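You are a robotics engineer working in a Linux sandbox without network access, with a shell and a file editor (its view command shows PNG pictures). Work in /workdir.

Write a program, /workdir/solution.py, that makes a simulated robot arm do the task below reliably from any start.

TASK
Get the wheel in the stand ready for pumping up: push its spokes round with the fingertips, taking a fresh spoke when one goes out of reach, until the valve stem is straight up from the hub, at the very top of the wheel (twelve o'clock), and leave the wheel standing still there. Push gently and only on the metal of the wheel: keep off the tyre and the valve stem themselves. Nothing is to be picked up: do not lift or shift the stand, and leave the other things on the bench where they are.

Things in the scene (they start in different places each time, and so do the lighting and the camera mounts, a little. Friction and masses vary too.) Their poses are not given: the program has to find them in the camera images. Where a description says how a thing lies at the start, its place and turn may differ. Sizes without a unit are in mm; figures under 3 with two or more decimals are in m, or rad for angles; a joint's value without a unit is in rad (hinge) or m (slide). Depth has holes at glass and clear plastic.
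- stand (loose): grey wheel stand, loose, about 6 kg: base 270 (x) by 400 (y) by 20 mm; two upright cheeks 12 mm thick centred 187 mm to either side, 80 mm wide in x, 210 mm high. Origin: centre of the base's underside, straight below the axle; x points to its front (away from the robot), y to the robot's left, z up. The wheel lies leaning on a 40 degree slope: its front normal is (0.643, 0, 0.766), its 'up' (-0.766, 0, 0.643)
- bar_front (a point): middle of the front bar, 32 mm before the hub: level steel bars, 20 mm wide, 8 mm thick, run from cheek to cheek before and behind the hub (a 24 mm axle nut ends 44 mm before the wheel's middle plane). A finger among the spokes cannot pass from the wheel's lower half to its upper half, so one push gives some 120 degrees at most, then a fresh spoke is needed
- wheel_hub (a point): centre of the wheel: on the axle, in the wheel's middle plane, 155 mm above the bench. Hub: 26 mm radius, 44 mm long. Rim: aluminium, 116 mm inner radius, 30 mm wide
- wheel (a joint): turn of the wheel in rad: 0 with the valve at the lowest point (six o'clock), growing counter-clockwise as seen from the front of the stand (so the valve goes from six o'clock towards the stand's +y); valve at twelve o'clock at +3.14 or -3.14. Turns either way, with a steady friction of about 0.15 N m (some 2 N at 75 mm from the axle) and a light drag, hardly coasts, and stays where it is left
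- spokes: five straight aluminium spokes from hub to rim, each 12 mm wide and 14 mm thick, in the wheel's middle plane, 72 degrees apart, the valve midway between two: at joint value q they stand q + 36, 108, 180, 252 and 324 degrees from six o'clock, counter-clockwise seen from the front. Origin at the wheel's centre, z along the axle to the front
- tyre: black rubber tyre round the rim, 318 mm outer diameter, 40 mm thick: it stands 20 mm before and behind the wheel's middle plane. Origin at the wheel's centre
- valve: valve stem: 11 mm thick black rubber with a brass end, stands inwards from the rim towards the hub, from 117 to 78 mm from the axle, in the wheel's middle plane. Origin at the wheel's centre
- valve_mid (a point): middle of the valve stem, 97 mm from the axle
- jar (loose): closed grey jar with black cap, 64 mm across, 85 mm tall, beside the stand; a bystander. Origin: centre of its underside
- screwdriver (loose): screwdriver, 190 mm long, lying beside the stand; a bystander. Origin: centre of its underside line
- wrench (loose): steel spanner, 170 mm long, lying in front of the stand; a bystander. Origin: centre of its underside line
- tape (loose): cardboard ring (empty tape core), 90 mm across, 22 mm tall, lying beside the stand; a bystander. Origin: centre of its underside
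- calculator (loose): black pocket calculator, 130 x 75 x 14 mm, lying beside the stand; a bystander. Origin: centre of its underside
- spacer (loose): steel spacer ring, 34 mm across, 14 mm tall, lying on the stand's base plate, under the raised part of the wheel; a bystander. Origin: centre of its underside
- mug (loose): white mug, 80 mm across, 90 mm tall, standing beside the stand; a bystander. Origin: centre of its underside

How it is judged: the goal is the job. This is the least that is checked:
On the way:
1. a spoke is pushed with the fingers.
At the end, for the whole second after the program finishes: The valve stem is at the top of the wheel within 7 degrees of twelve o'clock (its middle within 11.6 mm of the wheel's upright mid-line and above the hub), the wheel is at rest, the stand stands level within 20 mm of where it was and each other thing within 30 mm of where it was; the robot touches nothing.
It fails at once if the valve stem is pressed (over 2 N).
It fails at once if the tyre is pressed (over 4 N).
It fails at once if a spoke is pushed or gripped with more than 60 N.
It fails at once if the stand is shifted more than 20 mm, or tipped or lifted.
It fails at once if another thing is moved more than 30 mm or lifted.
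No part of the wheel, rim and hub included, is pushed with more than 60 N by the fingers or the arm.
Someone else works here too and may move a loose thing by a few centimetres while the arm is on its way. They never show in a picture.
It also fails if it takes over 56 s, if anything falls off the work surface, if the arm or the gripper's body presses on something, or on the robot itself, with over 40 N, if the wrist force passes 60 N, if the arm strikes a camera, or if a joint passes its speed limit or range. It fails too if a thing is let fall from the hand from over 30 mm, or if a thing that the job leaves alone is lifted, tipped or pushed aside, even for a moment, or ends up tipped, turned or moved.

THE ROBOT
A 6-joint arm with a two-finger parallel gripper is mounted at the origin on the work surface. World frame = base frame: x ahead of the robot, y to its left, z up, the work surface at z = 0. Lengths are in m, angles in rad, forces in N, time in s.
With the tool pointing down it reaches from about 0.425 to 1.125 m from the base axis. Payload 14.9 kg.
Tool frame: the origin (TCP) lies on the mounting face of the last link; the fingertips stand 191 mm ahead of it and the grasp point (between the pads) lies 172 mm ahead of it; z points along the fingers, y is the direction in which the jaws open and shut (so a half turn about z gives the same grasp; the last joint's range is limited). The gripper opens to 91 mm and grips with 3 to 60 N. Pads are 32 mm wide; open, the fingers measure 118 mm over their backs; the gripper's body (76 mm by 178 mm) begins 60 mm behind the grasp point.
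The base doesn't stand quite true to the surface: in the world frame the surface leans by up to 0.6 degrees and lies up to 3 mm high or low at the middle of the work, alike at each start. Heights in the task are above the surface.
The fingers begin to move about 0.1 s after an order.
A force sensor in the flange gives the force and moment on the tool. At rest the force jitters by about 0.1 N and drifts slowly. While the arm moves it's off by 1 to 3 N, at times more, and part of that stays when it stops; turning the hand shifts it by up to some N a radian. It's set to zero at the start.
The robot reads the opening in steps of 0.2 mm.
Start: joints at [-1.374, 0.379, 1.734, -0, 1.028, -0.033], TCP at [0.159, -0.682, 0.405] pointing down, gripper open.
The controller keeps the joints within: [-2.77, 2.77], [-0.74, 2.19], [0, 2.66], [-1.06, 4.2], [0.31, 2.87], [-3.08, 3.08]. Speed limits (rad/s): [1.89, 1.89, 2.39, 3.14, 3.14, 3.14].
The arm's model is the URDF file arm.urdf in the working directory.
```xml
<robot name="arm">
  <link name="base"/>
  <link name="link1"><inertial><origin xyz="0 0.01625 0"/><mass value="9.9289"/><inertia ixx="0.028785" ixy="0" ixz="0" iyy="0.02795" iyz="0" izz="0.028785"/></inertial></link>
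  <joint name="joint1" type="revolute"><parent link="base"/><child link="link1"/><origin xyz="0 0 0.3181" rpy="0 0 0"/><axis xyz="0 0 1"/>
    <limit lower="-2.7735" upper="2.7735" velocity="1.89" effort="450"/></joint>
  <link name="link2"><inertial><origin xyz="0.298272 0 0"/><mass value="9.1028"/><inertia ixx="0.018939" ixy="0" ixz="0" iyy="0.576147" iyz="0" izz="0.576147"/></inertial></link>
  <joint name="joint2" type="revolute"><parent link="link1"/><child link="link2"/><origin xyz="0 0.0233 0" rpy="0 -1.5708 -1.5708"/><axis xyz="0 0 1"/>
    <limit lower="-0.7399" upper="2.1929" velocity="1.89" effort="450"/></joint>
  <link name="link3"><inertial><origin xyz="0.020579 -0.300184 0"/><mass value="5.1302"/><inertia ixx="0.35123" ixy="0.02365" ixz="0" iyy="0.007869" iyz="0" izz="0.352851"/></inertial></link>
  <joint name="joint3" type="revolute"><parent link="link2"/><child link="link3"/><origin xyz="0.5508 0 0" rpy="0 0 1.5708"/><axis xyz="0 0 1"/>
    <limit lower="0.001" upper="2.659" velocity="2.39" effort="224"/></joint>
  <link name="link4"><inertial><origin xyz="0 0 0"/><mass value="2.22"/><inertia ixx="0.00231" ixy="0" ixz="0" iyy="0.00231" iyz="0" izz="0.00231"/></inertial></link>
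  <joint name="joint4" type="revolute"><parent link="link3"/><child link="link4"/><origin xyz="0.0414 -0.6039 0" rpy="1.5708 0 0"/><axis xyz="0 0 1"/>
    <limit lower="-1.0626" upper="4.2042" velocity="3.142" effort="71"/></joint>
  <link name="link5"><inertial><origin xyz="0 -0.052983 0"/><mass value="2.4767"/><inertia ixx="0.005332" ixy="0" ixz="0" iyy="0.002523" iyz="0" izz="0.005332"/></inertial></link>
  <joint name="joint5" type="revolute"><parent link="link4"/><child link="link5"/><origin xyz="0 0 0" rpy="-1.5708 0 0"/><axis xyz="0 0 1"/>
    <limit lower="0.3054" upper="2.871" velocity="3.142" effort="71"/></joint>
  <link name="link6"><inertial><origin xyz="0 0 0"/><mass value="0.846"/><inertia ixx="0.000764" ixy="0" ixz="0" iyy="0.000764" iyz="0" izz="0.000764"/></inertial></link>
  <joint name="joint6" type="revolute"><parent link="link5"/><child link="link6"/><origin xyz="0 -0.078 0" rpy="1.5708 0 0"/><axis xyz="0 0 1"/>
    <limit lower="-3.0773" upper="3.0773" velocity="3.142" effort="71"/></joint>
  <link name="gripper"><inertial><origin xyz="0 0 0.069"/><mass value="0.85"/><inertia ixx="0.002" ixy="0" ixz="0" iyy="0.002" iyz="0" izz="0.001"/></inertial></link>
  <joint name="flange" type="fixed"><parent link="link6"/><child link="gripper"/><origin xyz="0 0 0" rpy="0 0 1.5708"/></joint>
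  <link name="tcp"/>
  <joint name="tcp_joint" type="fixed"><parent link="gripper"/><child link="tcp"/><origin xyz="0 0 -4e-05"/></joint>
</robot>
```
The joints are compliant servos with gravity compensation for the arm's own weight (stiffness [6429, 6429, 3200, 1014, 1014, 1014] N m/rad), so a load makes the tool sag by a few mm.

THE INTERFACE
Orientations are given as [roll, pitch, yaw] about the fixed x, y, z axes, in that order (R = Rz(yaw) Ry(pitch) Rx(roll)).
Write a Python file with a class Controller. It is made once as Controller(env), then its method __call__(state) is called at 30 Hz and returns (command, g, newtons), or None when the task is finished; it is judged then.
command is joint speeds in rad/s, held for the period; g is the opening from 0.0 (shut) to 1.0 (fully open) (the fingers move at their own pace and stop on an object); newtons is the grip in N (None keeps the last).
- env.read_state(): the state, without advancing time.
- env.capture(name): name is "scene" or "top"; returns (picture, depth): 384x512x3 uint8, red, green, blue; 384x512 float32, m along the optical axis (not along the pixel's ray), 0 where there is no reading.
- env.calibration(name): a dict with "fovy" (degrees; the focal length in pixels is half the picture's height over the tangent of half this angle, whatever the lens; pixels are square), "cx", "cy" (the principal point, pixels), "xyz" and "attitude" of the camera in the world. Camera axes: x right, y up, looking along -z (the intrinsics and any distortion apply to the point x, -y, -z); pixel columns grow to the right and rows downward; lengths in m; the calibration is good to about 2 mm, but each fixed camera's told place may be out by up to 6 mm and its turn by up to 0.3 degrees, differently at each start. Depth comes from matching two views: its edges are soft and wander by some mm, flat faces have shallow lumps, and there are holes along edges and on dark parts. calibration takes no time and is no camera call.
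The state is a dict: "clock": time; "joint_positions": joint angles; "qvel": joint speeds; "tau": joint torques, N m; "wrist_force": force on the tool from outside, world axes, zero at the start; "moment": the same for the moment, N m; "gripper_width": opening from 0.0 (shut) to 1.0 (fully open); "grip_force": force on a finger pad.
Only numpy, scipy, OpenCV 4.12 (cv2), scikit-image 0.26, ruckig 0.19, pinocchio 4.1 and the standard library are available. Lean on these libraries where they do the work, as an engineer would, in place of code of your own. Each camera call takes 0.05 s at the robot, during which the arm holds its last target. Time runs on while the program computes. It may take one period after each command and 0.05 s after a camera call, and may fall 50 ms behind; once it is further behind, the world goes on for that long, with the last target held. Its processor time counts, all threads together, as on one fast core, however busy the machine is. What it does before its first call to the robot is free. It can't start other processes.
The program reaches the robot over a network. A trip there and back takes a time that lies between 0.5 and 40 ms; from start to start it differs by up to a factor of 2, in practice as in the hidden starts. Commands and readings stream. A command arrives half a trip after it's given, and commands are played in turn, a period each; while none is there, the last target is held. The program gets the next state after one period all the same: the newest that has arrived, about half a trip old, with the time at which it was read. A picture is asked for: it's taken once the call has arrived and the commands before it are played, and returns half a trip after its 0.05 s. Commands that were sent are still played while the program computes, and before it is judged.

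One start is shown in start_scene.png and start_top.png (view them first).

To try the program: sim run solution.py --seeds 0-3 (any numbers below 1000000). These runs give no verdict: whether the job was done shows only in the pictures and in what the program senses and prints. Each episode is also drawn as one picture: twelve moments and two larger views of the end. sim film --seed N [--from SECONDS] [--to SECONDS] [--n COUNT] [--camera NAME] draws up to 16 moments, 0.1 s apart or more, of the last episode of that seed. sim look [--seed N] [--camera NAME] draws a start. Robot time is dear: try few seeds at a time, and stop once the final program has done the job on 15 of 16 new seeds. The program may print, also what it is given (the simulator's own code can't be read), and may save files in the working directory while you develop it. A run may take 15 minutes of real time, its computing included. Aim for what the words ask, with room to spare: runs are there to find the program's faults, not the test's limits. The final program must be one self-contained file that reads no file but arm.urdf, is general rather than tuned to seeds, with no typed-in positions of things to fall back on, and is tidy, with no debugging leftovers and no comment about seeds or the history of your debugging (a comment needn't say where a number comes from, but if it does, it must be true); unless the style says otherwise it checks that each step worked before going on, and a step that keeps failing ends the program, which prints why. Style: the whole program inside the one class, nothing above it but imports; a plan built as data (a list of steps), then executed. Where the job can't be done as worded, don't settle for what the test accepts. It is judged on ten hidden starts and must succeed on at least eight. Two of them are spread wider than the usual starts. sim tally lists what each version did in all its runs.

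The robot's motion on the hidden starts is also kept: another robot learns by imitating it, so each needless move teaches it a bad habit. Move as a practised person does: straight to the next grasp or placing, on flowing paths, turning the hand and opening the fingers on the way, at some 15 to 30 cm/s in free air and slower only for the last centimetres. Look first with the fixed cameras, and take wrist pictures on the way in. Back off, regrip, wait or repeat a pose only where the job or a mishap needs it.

View /workdir/start_scene.png

View /workdir/start_top.png

```bash
cd /workdir; ls -la; cat arm.urdf; sim --help; sim run --help; sim look --help; sim film --help; nproc
```

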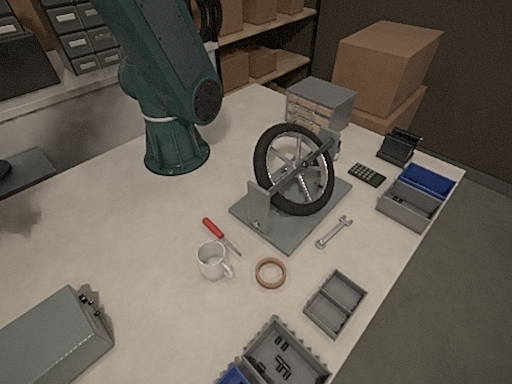

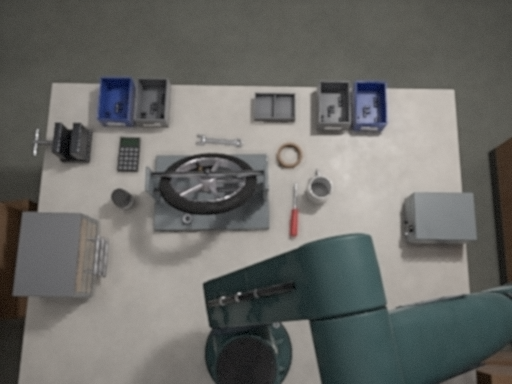

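```text
total 548
drwxr-xr-x  3 agent agent   4096 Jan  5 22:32 .
drwxr-xr-x 23 root  root    4096 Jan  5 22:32 ..
-rw-r--r--  1 agent agent   2902 Jan  1  1970 arm.urdf
drwxr-xr-x  2 agent agent   4096 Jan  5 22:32 pics
-rw-r--r--  1 agent agent 300761 Jan  1  1970 start_scene.png
-rw-r--r--  1 agent agent 238265 Jan  1  1970 start_top.png
<robot name="arm">
  <link name="base"/>
  <link name="link1"><inertial><origin xyz="0 0.01625 0"/><mass value="9.9289"/><inertia ixx="0.028785" ixy="0" ixz="0" iyy="0.02795" iyz="0" izz="0.028785"/></inertial></link>
  <joint name="joint1" type="revolute"><parent link="base"/><child link="link1"/><origin xyz="0 0 0.3181" rpy="0 0 0"/><axis xyz="0 0 1"/>
    <limit lower="-2.7735" upper="2.7735" velocity="1.89" effort="450"/></joint>
  <link name="link2"><inertial><origin xyz="0.298272 0 0"/><mass value="9.1028"/><inertia ixx="0.018939" ixy="0" ixz="0" iyy="0.576147" iyz="0" izz="0.576147"/></inertial></link>
  <joint name="joint2" type="revolute"><parent link="link1"/><child link="link2"/><origin xyz="0 0.0233 0" rpy="0 -1.5708 -1.5708"/><axis xyz="0 0 1"/>
    <limit lower="-0.7399" upper="2.1929" velocity="1.89" effort="450"/></joint>
  <link name="link3"><inertial><origin xyz="0.020579 -0.300184 0"/><mass value="5.1302"/><inertia ixx="0.35123" ixy="0.02365" ixz="0" iyy="0.007869" iyz="0" izz="0.352851"/></inertial></link>
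  <joint name="joint3" type="revolute"><parent link="link2"/><child link="link3"/><origin xyz="0.5508 0 0" rpy="0 0 1.5708"/><axis xyz="0 0 1"/>
    <limit lower="0.001" upper="2.659" velocity="2.39" effort="224"/></joint>
  <link name="link4"><inertial><origin xyz="0 0 0"/><mass value="2.22"/><inertia ixx="0.00231" ixy="0" ixz="0" iyy="0.00231" iyz="0" izz="0.00231"/></inertial></link>
  <joint name="joint4" type="revolute"><parent link="link3"/><child link="link4"/><origin xyz="0.0414 -0.6039 0" rpy="1.5708 0 0"/><axis xyz="0 0 1"/>
    <limit lower="-1.0626" upper="4.2042" velocity="3.142" effort="71"/></joint>
  <link name="link5"><inertial><origin xyz="0 -0.052983 0"/><mass value="2.4767"/><inertia ixx="0.005332" ixy="0" ixz="0" iyy="0.002523" iyz="0" izz="0.005332"/></inertial></link>
  <joint name="joint5" type="revolute"><parent link="link4"/><child link="link5"/><origin xyz="0 0 0" rpy="-1.5708 0 0"/><axis xyz="0 0 1"/>
    <limit lower="0.3054" upper="2.871" velocity="3.142" effort="71"/></joint>
  <link name="link6"><inertial><origin xyz="0 0 0"/><mass value="0.846"/><inertia ixx="0.000764" ixy="0" ixz="0" iyy="0.000764" iyz="0" izz="0.000764"/></inertial></link>
  <joint name="joint6" type="revolute"><parent link="link5"/><child link="link6"/><origin xyz="0 -0.078 0" rpy="1.5708 0 0"/><axis xyz="0 0 1"/>
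    <limit lower="-3.0773" upper="3.0773" velocity="3.142" effort="71"/></joint>
  <link name="gripper"><inertial><origin xyz="0 0 0.069"/><mass value="0.85"/><inertia ixx="0.002" ixy="0" ixz="0" iyy="0.002" iyz="0" izz="0.001"/></inertial></link>
  <joint name="flange" type="fixed"><parent link="link6"/><child link="gripper"/><origin xyz="0 0 0" rpy="0 0 1.5708"/></joint>
  <link name="tcp"/>
  <joint name="tcp_joint" type="fixed"><parent link="gripper"/><child link="tcp"/><origin xyz="0 0 -4e-05"/></joint>
</robot>usage: sim [-h] {run,look,film,tally} ...

positional arguments:
  {run,look,film,tally}

options:
  -h, --help            show this help message and exit
usage: sim run [-h] [--seeds SEEDS] [--film] program

positional arguments:
  program

options:
  -h, --help     show this help message and exit
  --seeds SEEDS
  --film
usage: sim look [-h] [--seed SEED] [--camera CAMERA]

options:
  -h, --help       show this help message and exit
  --seed SEED
  --camera CAMERA
usage: sim film [-h] [--seed SEED] [--from START] [--to STOP] [--n N]
                [--camera CAMERA]

options:
  -h, --help       show this help message and exit
  --seed SEED
  --from START
  --to STOP
  --n N
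  --camera CAMERA
4
```

```bash
cd /workdir; mkdir -p data; cat > probe.py <<'E'
import numpy as np, pickle, time
class Controller:
    def __init__(s, env):
        s.env=env
    def __call__(s, st):
        d={'state':st}
        for n in ('scene','top'):
            d[n]=[s.env.capture(n) for _ in range(3)]
            d[n+'_cal']=s.env.calibration(n)
            print(n,d[n+'_cal'])
        print(st)
        f='data/p_%.6f.pkl'%d['top_cal']['xyz'][0]
        print(f)
        pickle.dump(d,open(f,'wb'))
        return None
E
time sim run probe.py --seeds 0-5; ls data pics
```

```text
seed 0: ran (1.62 s)
  peaks (forces smoothed over 0.04 s; joint_speed as a share of its limit): {'wrist_N': 0.02, 'joint_speed': 0.0}
  printed:
    scene {'fovy': 72.4535978049417, 'cx': 254.05365404388075, 'cy': 190.91971943826096, 'xyz': array([ 0.87145217, -0.42192504,  0.75433169]), 'attitude': array([ 7.06291045e-01, -4.81551653e-04,  7.26038067e-01])}
    top {'fovy': 42.7334141230472, 'cx': 256.03456901334596, 'cy': 195.74881319489705, 'xyz': array([ 0.17067945, -0.03141448,  1.68759028]), 'attitude': array([ 0.22280924,  0.00465029, -1.5901663 ])}
    {'clock': 0.0, 'joint_positions': array([-1.37432861e+00,  3.79393968e-01,  1.73483452e+00,  6.65436829e-06,
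            1.02849796e+00, -3.33711326e-02]), 'qvel': array([ 1.18746930e-03, -4.79891666e-04, -1.61033041e-03, -5.82944747e-04,
           -1.54803671e-03, -3.50694629e-05]), 'tau': array([ 2.19245469e-01, -7.61639352e+01, -4.35320944e+01,  4.91453713e-02,
            2.84682944e-02,  9.38429657e-03]), 'wrist_force': array([0., 0., 0.]), 'moment': array([-3.41937220e-05, -4.81116592e-04,  2.91032430e-04]), 'grip_force': 0.0, 'gripper_width': 1.0010744907133302}
    data/p_0.170679.pkl
seed 1: ran (1.62 s)
  peaks (forces smoothed over 0.04 s; joint_speed as a share of its limit): {'wrist_N': 0.02, 'joint_speed': 0.0}
  printed:
    scene {'fovy': 72.4535978049417, 'cx': 254.05365404388075, 'cy': 190.91971943826096, 'xyz': array([ 0.87411406, -0.44324662,  0.71589649]), 'attitude': array([ 0.75633224, -0.00609361,  0.6990165 ])}
    top {'fovy': 42.7334141230472, 'cx': 256.03456901334596, 'cy': 195.74881319489705, 'xyz': array([ 0.1532457 , -0.02089258,  1.70873483]), 'attitude': array([ 0.22784995,  0.0121881 , -1.60422743])}
    {'clock': 0.0, 'joint_positions': array([-1.37429545e+00,  3.79424356e-01,  1.73478828e+00, -2.63506775e-05,
            1.02850733e+00, -3.32834282e-02]), 'qvel': array([-0.00012145,  0.00044281, -0.00133116,  0.00012605,  0.00209429,
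            0.00161649]), 'tau': array([ 2.24191642e-01, -7.61938447e+01, -4.35208055e+01,  5.25326538e-02,
            5.36728875e-02,  2.15010659e-02]), 'wrist_force': array([0., 0., 0.]), 'moment': array([0.00557641, 0.0037174 , 0.00210125]), 'grip_force': 0.0, 'gripper_width': 1.0010744907133302}
    data/p_0.153246.pkl
seed 2: ran (1.62 s)
  peaks (forces smoothed over 0.04 s; joint_speed as a share of its limit): {'wrist_N': 0.02, 'joint_speed': 0.0}
  printed:
    scene {'fovy': 72.4535978049417, 'cx': 254.05365404388075, 'cy': 190.91971943826096, 'xyz': array([ 0.89071166, -0.4157339 ,  0.74004972]), 'attitude': array([0.70424359, 0.01582021, 0.73905776])}
    top {'fovy': 42.7334141230472, 'cx': 256.03456901334596, 'cy': 195.74881319489705, 'xyz': array([ 0.16469328, -0.00395002,  1.71404573]), 'attitude': array([ 2.26641485e-01, -5.41944788e-04, -1.63607959e+00])}
    {'clock': 0.0, 'joint_positions': array([-1.37425082e+00,  3.79425491e-01,  1.73480961e+00,  3.56230511e-06,
            1.02847126e+00, -3.32568267e-02]), 'qvel': array([-0.00035749, -0.00073897,  0.00148885,  0.00088776,  0.00117713,
           -0.00142686]), 'tau': array([ 2.19327408e-01, -7.62139502e+01, -4.35329858e+01,  4.86906707e-02,
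            3.05379296e-02, -1.61691994e-02]), 'wrist_force': array([0., 0., 0.]), 'moment': array([-8.56042952e-05,  8.10131250e-04,  6.10914671e-04]), 'grip_force': 0.0, 'gripper_width': 1.0010744907133302}
    data/p_0.164693.pkl
seed 3: ran (1.62 s)
  peaks (forces smoothed over 0.04 s; joint_speed as a share of its limit): {'wrist_N': 0.02, 'joint_speed': 0.0}
  printed:
    scene {'fovy': 72.4535978049417, 'cx': 254.05365404388075, 'cy': 190.91971943826096, 'xyz': array([ 0.8899398 , -0.43117765,  0.7412902 ]), 'attitude': array([0.71239374, 0.00480265, 0.73325298])}
    top {'fovy': 42.7334141230472, 'cx': 256.03456901334596, 'cy': 195.74881319489705, 'xyz': array([ 0.17772597, -0.02075036,  1.71487112]), 'attitude': array([ 0.20351026, -0.00546602, -1.50111593])}
    {'clock': 0.0, 'joint_positions': array([-1.37428298e+00,  3.79419525e-01,  1.73477649e+00, -2.05854588e-07,
            1.02855196e+00, -3.33008994e-02]), 'qvel': array([-0.00066921,  0.00105487,  0.00049232,  0.00126454, -0.0003437 ,
           -0.00098236]), 'tau': array([ 2.00237196e-01, -7.62477294e+01, -4.35381243e+01,  7.42799078e-02,
            4.13011612e-02, -3.01015627e-03]), 'wrist_force': array([0., 0., 0.]), 'moment': array([-0.00439   ,  0.0006876 ,  0.00334661]), 'grip_force': 0.0, 'gripper_width': 1.0010744907133302}
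    data/p_0.177726.pkl
seed 4: ran (1.61 s)
  peaks (forces smoothed over 0.04 s; joint_speed as a share of its limit): {'wrist_N': 0.02, 'joint_speed': 0.0}
  printed:
    scene {'fovy': 72.4535978049417, 'cx': 254.05365404388075, 'cy': 190.91971943826096, 'xyz': array([ 0.88751003, -0.40609399,  0.74099907]), 'attitude': array([0.74128376, 0.00929802, 0.75105432])}
    top {'fovy': 42.7334141230472, 'cx': 256.03456901334596, 'cy': 195.74881319489705, 'xyz': array([ 0.15431331, -0.03400358,  1.71208859]), 'attitude': array([ 2.28715419e-01, -1.43539385e-03, -1.50756527e+00])}
    {'clock': 0.0, 'joint_positions': array([-1.37428764e+00,  3.79425752e-01,  1.73480024e+00,  2.63813608e-05,
            1.02851425e+00, -3.33031597e-02]), 'qvel': array([ 3.40828427e-05,  5.57359457e-04, -2.53204985e-04, -6.40064500e-04,
           -8.43403106e-04,  4.15178198e-04]), 'tau': array([ 2.15349635e-01, -7.62316474e+01, -4.35382265e+01,  5.77357785e-02,
            1.01397272e-02, -1.22207345e-02]), 'wrist_force': array([0., 0., 0.]), 'moment': array([ 0.00077875, -0.00145653,  0.00681583]), 'grip_force': 0.0, 'gripper_width': 1.0010744907133302}
    data/p_0.154313.pkl
seed 5: ran (1.62 s)
  peaks (forces smoothed over 0.04 s; joint_speed as a share of its limit): {'wrist_N': 0.02, 'joint_speed': 0.0}
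  printed:
    scene {'fovy': 72.4535978049417, 'cx': 254.05365404388075, 'cy': 190.91971943826096, 'xyz': array([ 0.87773536, -0.43409592,  0.74015452]), 'attitude': array([ 0.72270436, -0.0115675 ,  0.71187219])}
    top {'fovy': 42.7334141230472, 'cx': 256.03456901334596, 'cy': 195.74881319489705, 'xyz': array([ 0.16316837, -0.00902803,  1.69979096]), 'attitude': array([ 0.22049467,  0.00527055, -1.64703787])}
    {'clock': 0.0, 'joint_positions': array([-1.37428048e+00,  3.79390593e-01,  1.73479162e+00, -5.07710360e-05,
            1.02852055e+00, -3.33448231e-02]), 'qvel': array([ 7.55285807e-04,  2.10677278e-03, -6.37617133e-04, -1.48457270e-03,
            6.13587523e-04, -6.48300541e-05]), 'tau': array([ 2.17605755e-01, -7.62734511e+01, -4.35610721e+01,  6.82485534e-02,
            4.01796044e-03,  1.08796792e-02]), 'wrist_force': array([0., 0., 0.]), 'moment': array([-0.00655949, -0.00230704, -0.00055962]), 'grip_force': 0.0, 'gripper_width': 1.0010744907133302}
    data/p_0.163168.pkl
6 run
data:
p_0.153246.pkl
p_0.154313.pkl
p_0.163168.pkl
p_0.164693.pkl
p_0.170679.pkl
p_0.177726.pkl

pics:

real	0m9.364s
user	0m0.024s
sys	0m0.004s
```

```bash
cd /workdir; i=0; for f in 0.170679 0.153246 0.164693 0.177726 0.154313 0.163168; do mv data/p_$f.pkl data/s$i.pkl; i=$((i+1)); done
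cat > v1.py <<'E'
import numpy as np,pickle,cv2
rows=[]
for i in range(6):
    d=pickle.load(open(f'data/s{i}.pkl','rb'))
    rows.append(np.hstack([d['scene'][0][0],d['top'][0][0]]))
cv2.imwrite('a.png',np.hstack([np.vstack(rows[:3]),np.vstack(rows[3:])])[...,::-1])
E
python3 v1.py
```

View /workdir/a.png

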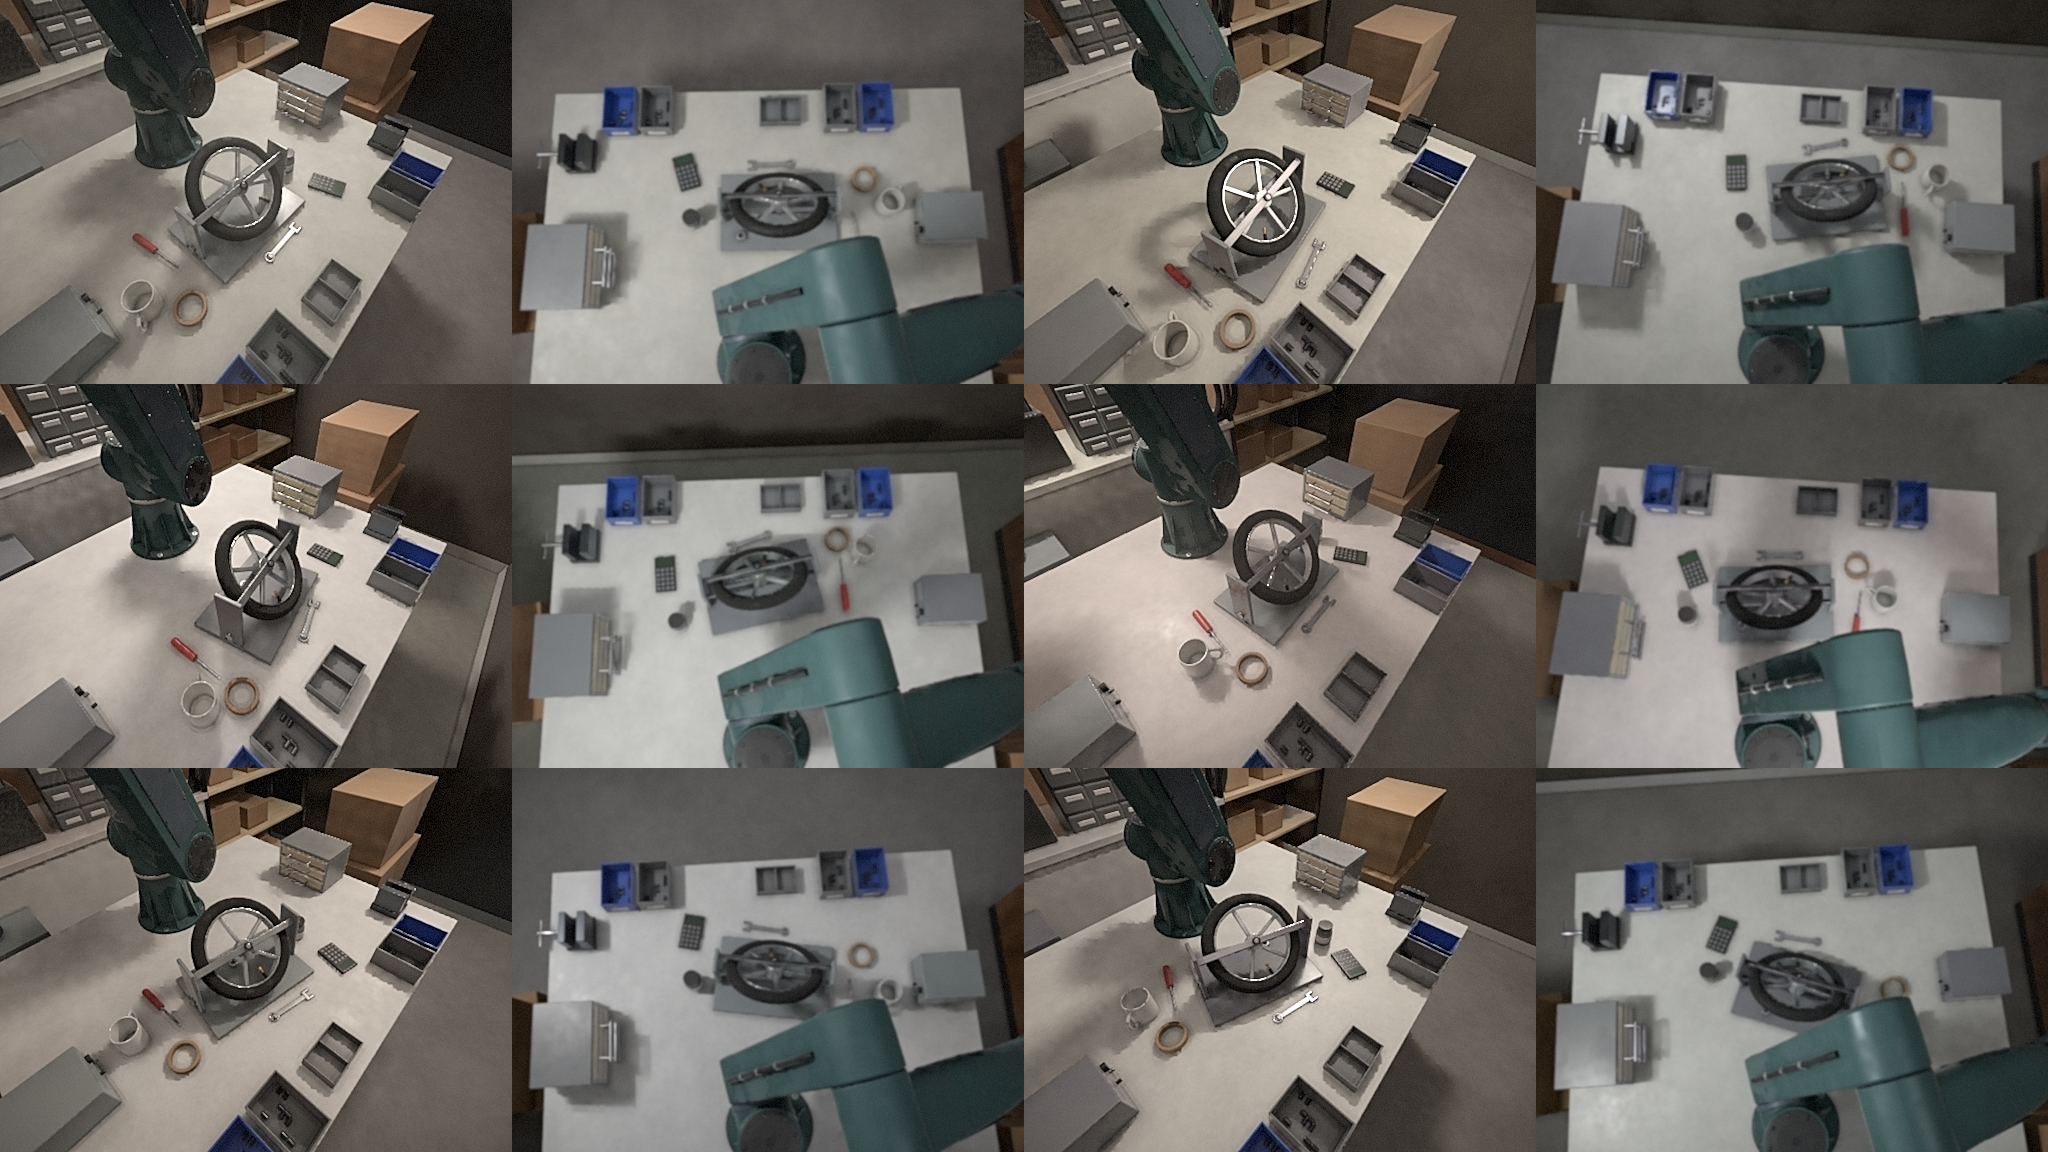

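```bash
cd /workdir; cat > lib.py <<'E'
import numpy as np,pickle,cv2
from scipy.spatial.transform import Rotation as Rot
def load(i): return pickle.load(open(f'data/s{i}.pkl','rb'))
def cloud(dep,c):
    f=192/np.tan(np.radians(c['fovy'])/2); v,u=np.mgrid[:384,:512]
    p=np.stack([(u-c['cx'])/f*dep,-(v-c['cy'])/f*dep,-dep],-1)
    return p@Rot.from_euler('xyz',c['attitude']).as_matrix().T+c['xyz']
def proj(P,c):
    f=192/np.tan(np.radians(c['fovy'])/2)
    p=(P-c['xyz'])@Rot.from_euler('xyz',c['attitude']).as_matrix()
    return np.stack([c['cx']+f*p[...,0]/-p[...,2],c['cy']-f*p[...,1]/-p[...,2]],-1),-p[...,2]
E
cat > v2.py <<'E'
from lib import *
rows=[]
for i in (0,1,3,4):
    d=load(i); r=[]
    for n in('scene','top'):
        im,dep=d[n][0]; c=d[n+'_cal']; P=cloud(dep,c)
        u,v=proj(np.array([.52,-.04,.12]),c)[0].astype(int)
        z=cv2.applyColorMap(np.clip(P[...,2]/.3*255+10,0,255).astype(np.uint8),cv2.COLORMAP_TURBO); z[dep==0]=0
        for a in(im[...,::-1],z): r.append(cv2.resize(a[v-83:v+83,u-83:u+83],None,fx=3,fy=3,interpolation=cv2.INTER_NEAREST))
        print(n,np.std((d[n][0][1]-d[n][1][1])[(d[n][0][1]>0)&(d[n][1][1]>0)&(abs(P[...,2])<.01)]),np.std(d[n][0][0].astype(float)-d[n][1][0]))
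    rows.append(np.hstack(r))
cv2.imwrite('a.png',np.vstack(rows))
E
python3 v2.py
```

View /workdir/a.png

```text
scene 0.0024010655 4.474948240022346
top 0.0058379774 2.436718603861965
scene 0.0026845953 4.064142741207073
top 0.0060313414 2.7192816136026585
scene 0.0027930376 3.7514596813206436
top 0.006105481 2.6782158502735482
scene 0.0025004835 4.771899487895787
top 0.006094768 2.4488773110762727
```

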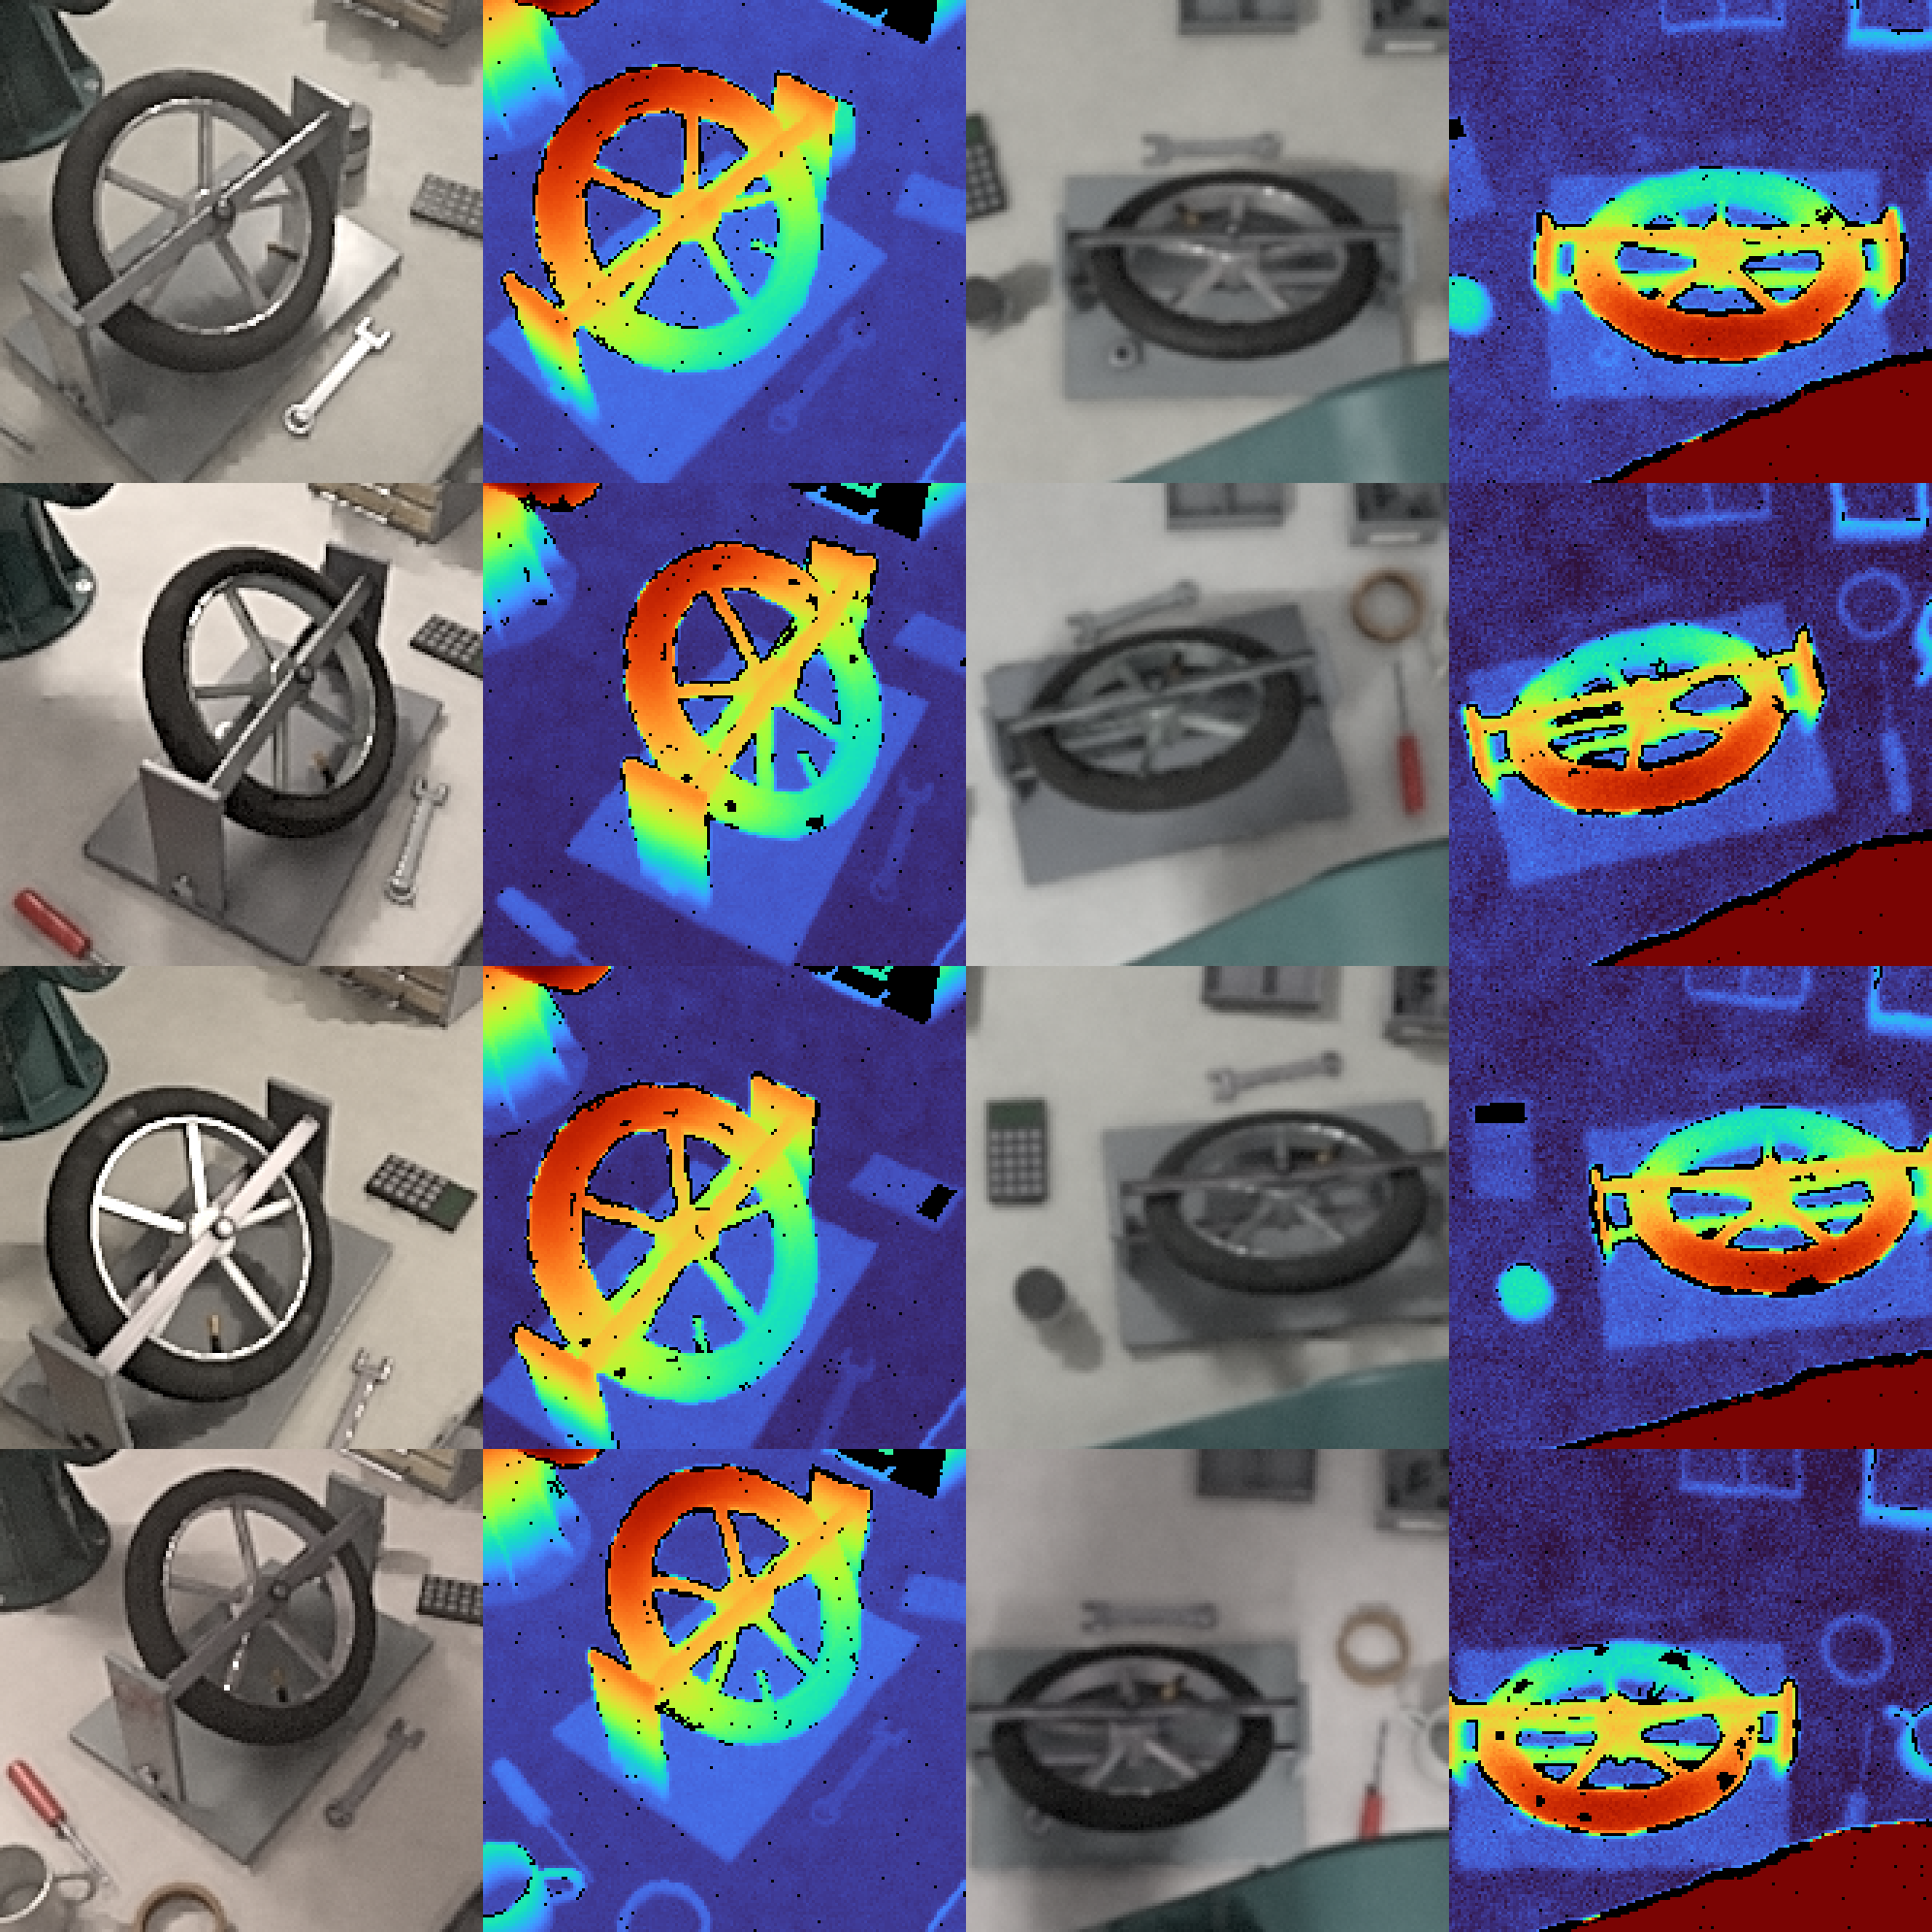

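```bash
cd /workdir; cat >> lib.py <<'E'
from scipy.optimize import least_squares
from scipy import ndimage as ni
s,c=np.sin(np.radians(40)),np.cos(np.radians(40))
W=np.array([[c,0,s],[0,1,0],[-s,0,c]])  # cols: down, left, normal
def box(p,ctr,h):
    d=np.abs(p-ctr)-h
    return np.linalg.norm(np.maximum(d,0),axis=-1)+np.minimum(d.max(-1),0)
def parts(p):
    w=(p-[0,0,.155])@W; r=np.hypot(w[:,0],w[:,1])
    a=p.copy(); a[:,1]=abs(a[:,1]); wa=abs(w)
    return np.stack([np.hypot(r-.139,w[:,2])-.02, box(a,[0,.187,.105],[.04,.006,.105]), box(p,[0,0,.01],[.135,.2,.01]), box(wa,[0,0,.032],[.01,.181,.004]),
      box(np.c_[r,w[:,2]],[.121,0],[.005,.015]), p[:,2]])
def pose(x): return x[:3],Rot.from_euler('xyz',x[3:]).as_matrix()
def fit(P,x,gates=(.04,.02,.008,.008)):
    for g in gates:
        def f(x,Q):
            t,R=pose(x); return parts((Q-t)@R).min(0)
        Q=P[abs(f(x,P))<g]
        x=least_squares(f,x,args=(Q,),loss='cauchy',f_scale=g/3,x_scale=[1,1,1,6,6,6]).x
    return x
E
cat > v3.py <<'E'
from lib import *
import matplotlib; 
E
python3 v3.py; cat > v3.py <<'E'
from lib import *
np.set_printoptions(precision=2,suppress=True)
ims=[];X={}
for i in range(6):
    d=load(i); xs=[]
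    for n in('scene','top'):
        im,dep=d[n][0]; c=d[n+'_cal']; P=cloud(dep,c)[dep>0]
        if n=='scene':
            Q=P[(P[:,2]>.12)&(P[:,2]<.19)&(P[:,0]>.3)&(abs(P[:,1])<.35)]
            x=np.r_[np.median(Q[:,:2],0),0,0,0,0]
        P=P[np.hypot(*(P[:,:2]-x[:2]).T)<.3]
        if n=='scene': x=fit(P[::5],x,(.1,.1,.05))
        x=fit(P,x); xs.append(x)
        t,R=pose(x); p=(P-t)@R; D=parts(p); k=D.argmin(0); e=D.min(0)
        print(i,n,x[:3]*1e3,np.degrees(x[3:]),[ '%.1f/%.1f'%(1e3*e[(k==j)&(abs(e)<.008)].mean(),1e3*e[(k==j)&(abs(e)<.008)].std()) for j in range(6)])
        if n=='scene':
            X[i]=x
            w=(p-[0,0,.155])@W; w=w[(p[:,2]>.03)]
            a=np.zeros((900,600,3),np.uint8)
            col=cv2.applyColorMap(np.clip(w[:,2]*3000+128,0,255).astype(np.uint8),cv2.COLORMAP_TURBO)[:,0]
            for q,cc in zip(w,col):
                cv2.circle(a,(int(300+q[1]*1800),int(300+q[0]*1800)),2,cc.tolist(),-1)
                if abs(q[0])>.02: cv2.circle(a,(int(np.hypot(*q[:2])*3300),int(750-q[2]*3300)),0,(255,255,255),-1)
            cv2.circle(a,(int(.139*3300),750),66,(0,0,255),1)
            ims.append(a)
    h=[pose(x)[0]+pose(x)[1][:,2]*.155 for x in xs]
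    print('   diff',(h[0]-h[1])*1e3,np.degrees(xs[0]-xs[1])[3:])
cv2.imwrite('a.png',np.vstack([np.hstack(ims[:3]),np.hstack(ims[3:])]))
pickle.dump(X,open('data/X.pkl','wb'))
E
python3 v3.py
```

View /workdir/a.png

```text
0 scene [487.   -64.11   7.51] [ 0.39  0.46 -0.18] ['0.1/1.5', '0.3/1.9', '0.2/1.8', '0.5/2.4', '0.0/2.0', '0.2/1.8']
0 top [495.45 -65.76   3.01] [ 0.21  0.3  -0.26] ['-0.4/2.8', '0.1/2.8', '0.3/3.7', '0.5/2.9', '0.3/2.8', '0.1/3.7']
   diff [-8.03  1.17  4.5 ] [0.18 0.16 0.08]
1 scene [533.2    6.24  -0.14] [ 0.36  0.03 11.17] ['-0.2/1.5', '0.2/1.6', '0.1/1.8', '0.9/2.3', '0.0/1.9', '0.3/1.9']
1 top [528.04  16.36  -1.87] [ 0.52  0.3  11.43] ['-0.7/3.0', '-0.0/2.6', '0.2/3.6', '0.9/3.1', '0.2/2.9', '0.1/3.8']
   diff [ 4.35 -9.83  1.74] [-0.16 -0.27 -0.26]
2 scene [492.71 -40.53   0.7 ] [ 0.43  0.27 -9.79] ['-0.1/1.6', '0.3/1.8', '0.3/1.8', '0.7/2.3', '-0.1/2.1', '0.2/1.8']
2 top [503.9  -47.15   4.05] [ 0.31 -0.13 -9.77] ['-0.7/3.0', '-0.5/2.4', '0.4/3.7', '0.8/3.0', '0.6/3.1', '0.0/3.8']
   diff [-10.18   6.11  -3.35] [ 0.12  0.4  -0.02]
3 scene [ 532.28 -113.68   -0.7 ] [0.05 0.04 9.95] ['-0.1/1.4', '0.2/1.7', '0.0/1.9', '0.7/2.4', '0.0/2.0', '0.4/2.0']
3 top [ 534.47 -124.28    0.06] [ 0.05  0.26 10.08] ['-0.3/2.9', '-0.3/2.8', '0.1/3.6', '0.6/3.0', '0.7/3.1', '0.1/3.8']
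   diff [-2.79 10.5  -0.76] [-0.   -0.22 -0.13]
4 scene [463.73  44.99   7.3 ] [0.25 0.35 5.15] ['-0.2/1.7', '0.2/1.7', '0.2/1.8', '0.8/2.5', '0.1/2.1', '0.2/1.9']
4 top [463.64  40.14  -1.89] [0.22 0.23 4.8 ] ['-0.8/3.0', '0.2/2.7', '0.5/3.6', '0.4/3.1', '-0.0/2.9', '0.1/3.8']
   diff [0.4  4.79 9.19] [0.03 0.11 0.34]
5 scene [439.84 -36.93   1.24] [ -0.02   0.37 -20.45] ['0.0/1.6', '-0.0/2.0', '0.1/1.8', '0.6/2.4', '-0.3/2.1', '0.2/1.8']
5 top [440.84 -39.41  -1.59] [  0.04   0.15 -20.47] ['-0.9/2.9', '-0.0/2.6', '0.3/3.7', '1.1/3.0', '0.5/3.0', '0.1/3.8']
   diff [-0.38  2.42  2.82] [-0.06  0.22  0.03]
Traceback (most recent call last):
  File "/workdir/v3.py", line 2, in <module>
    import matplotlib;
    ^^^^^^^^^^^^^^^^^
ModuleNotFoundError: No module named 'matplotlib'
```

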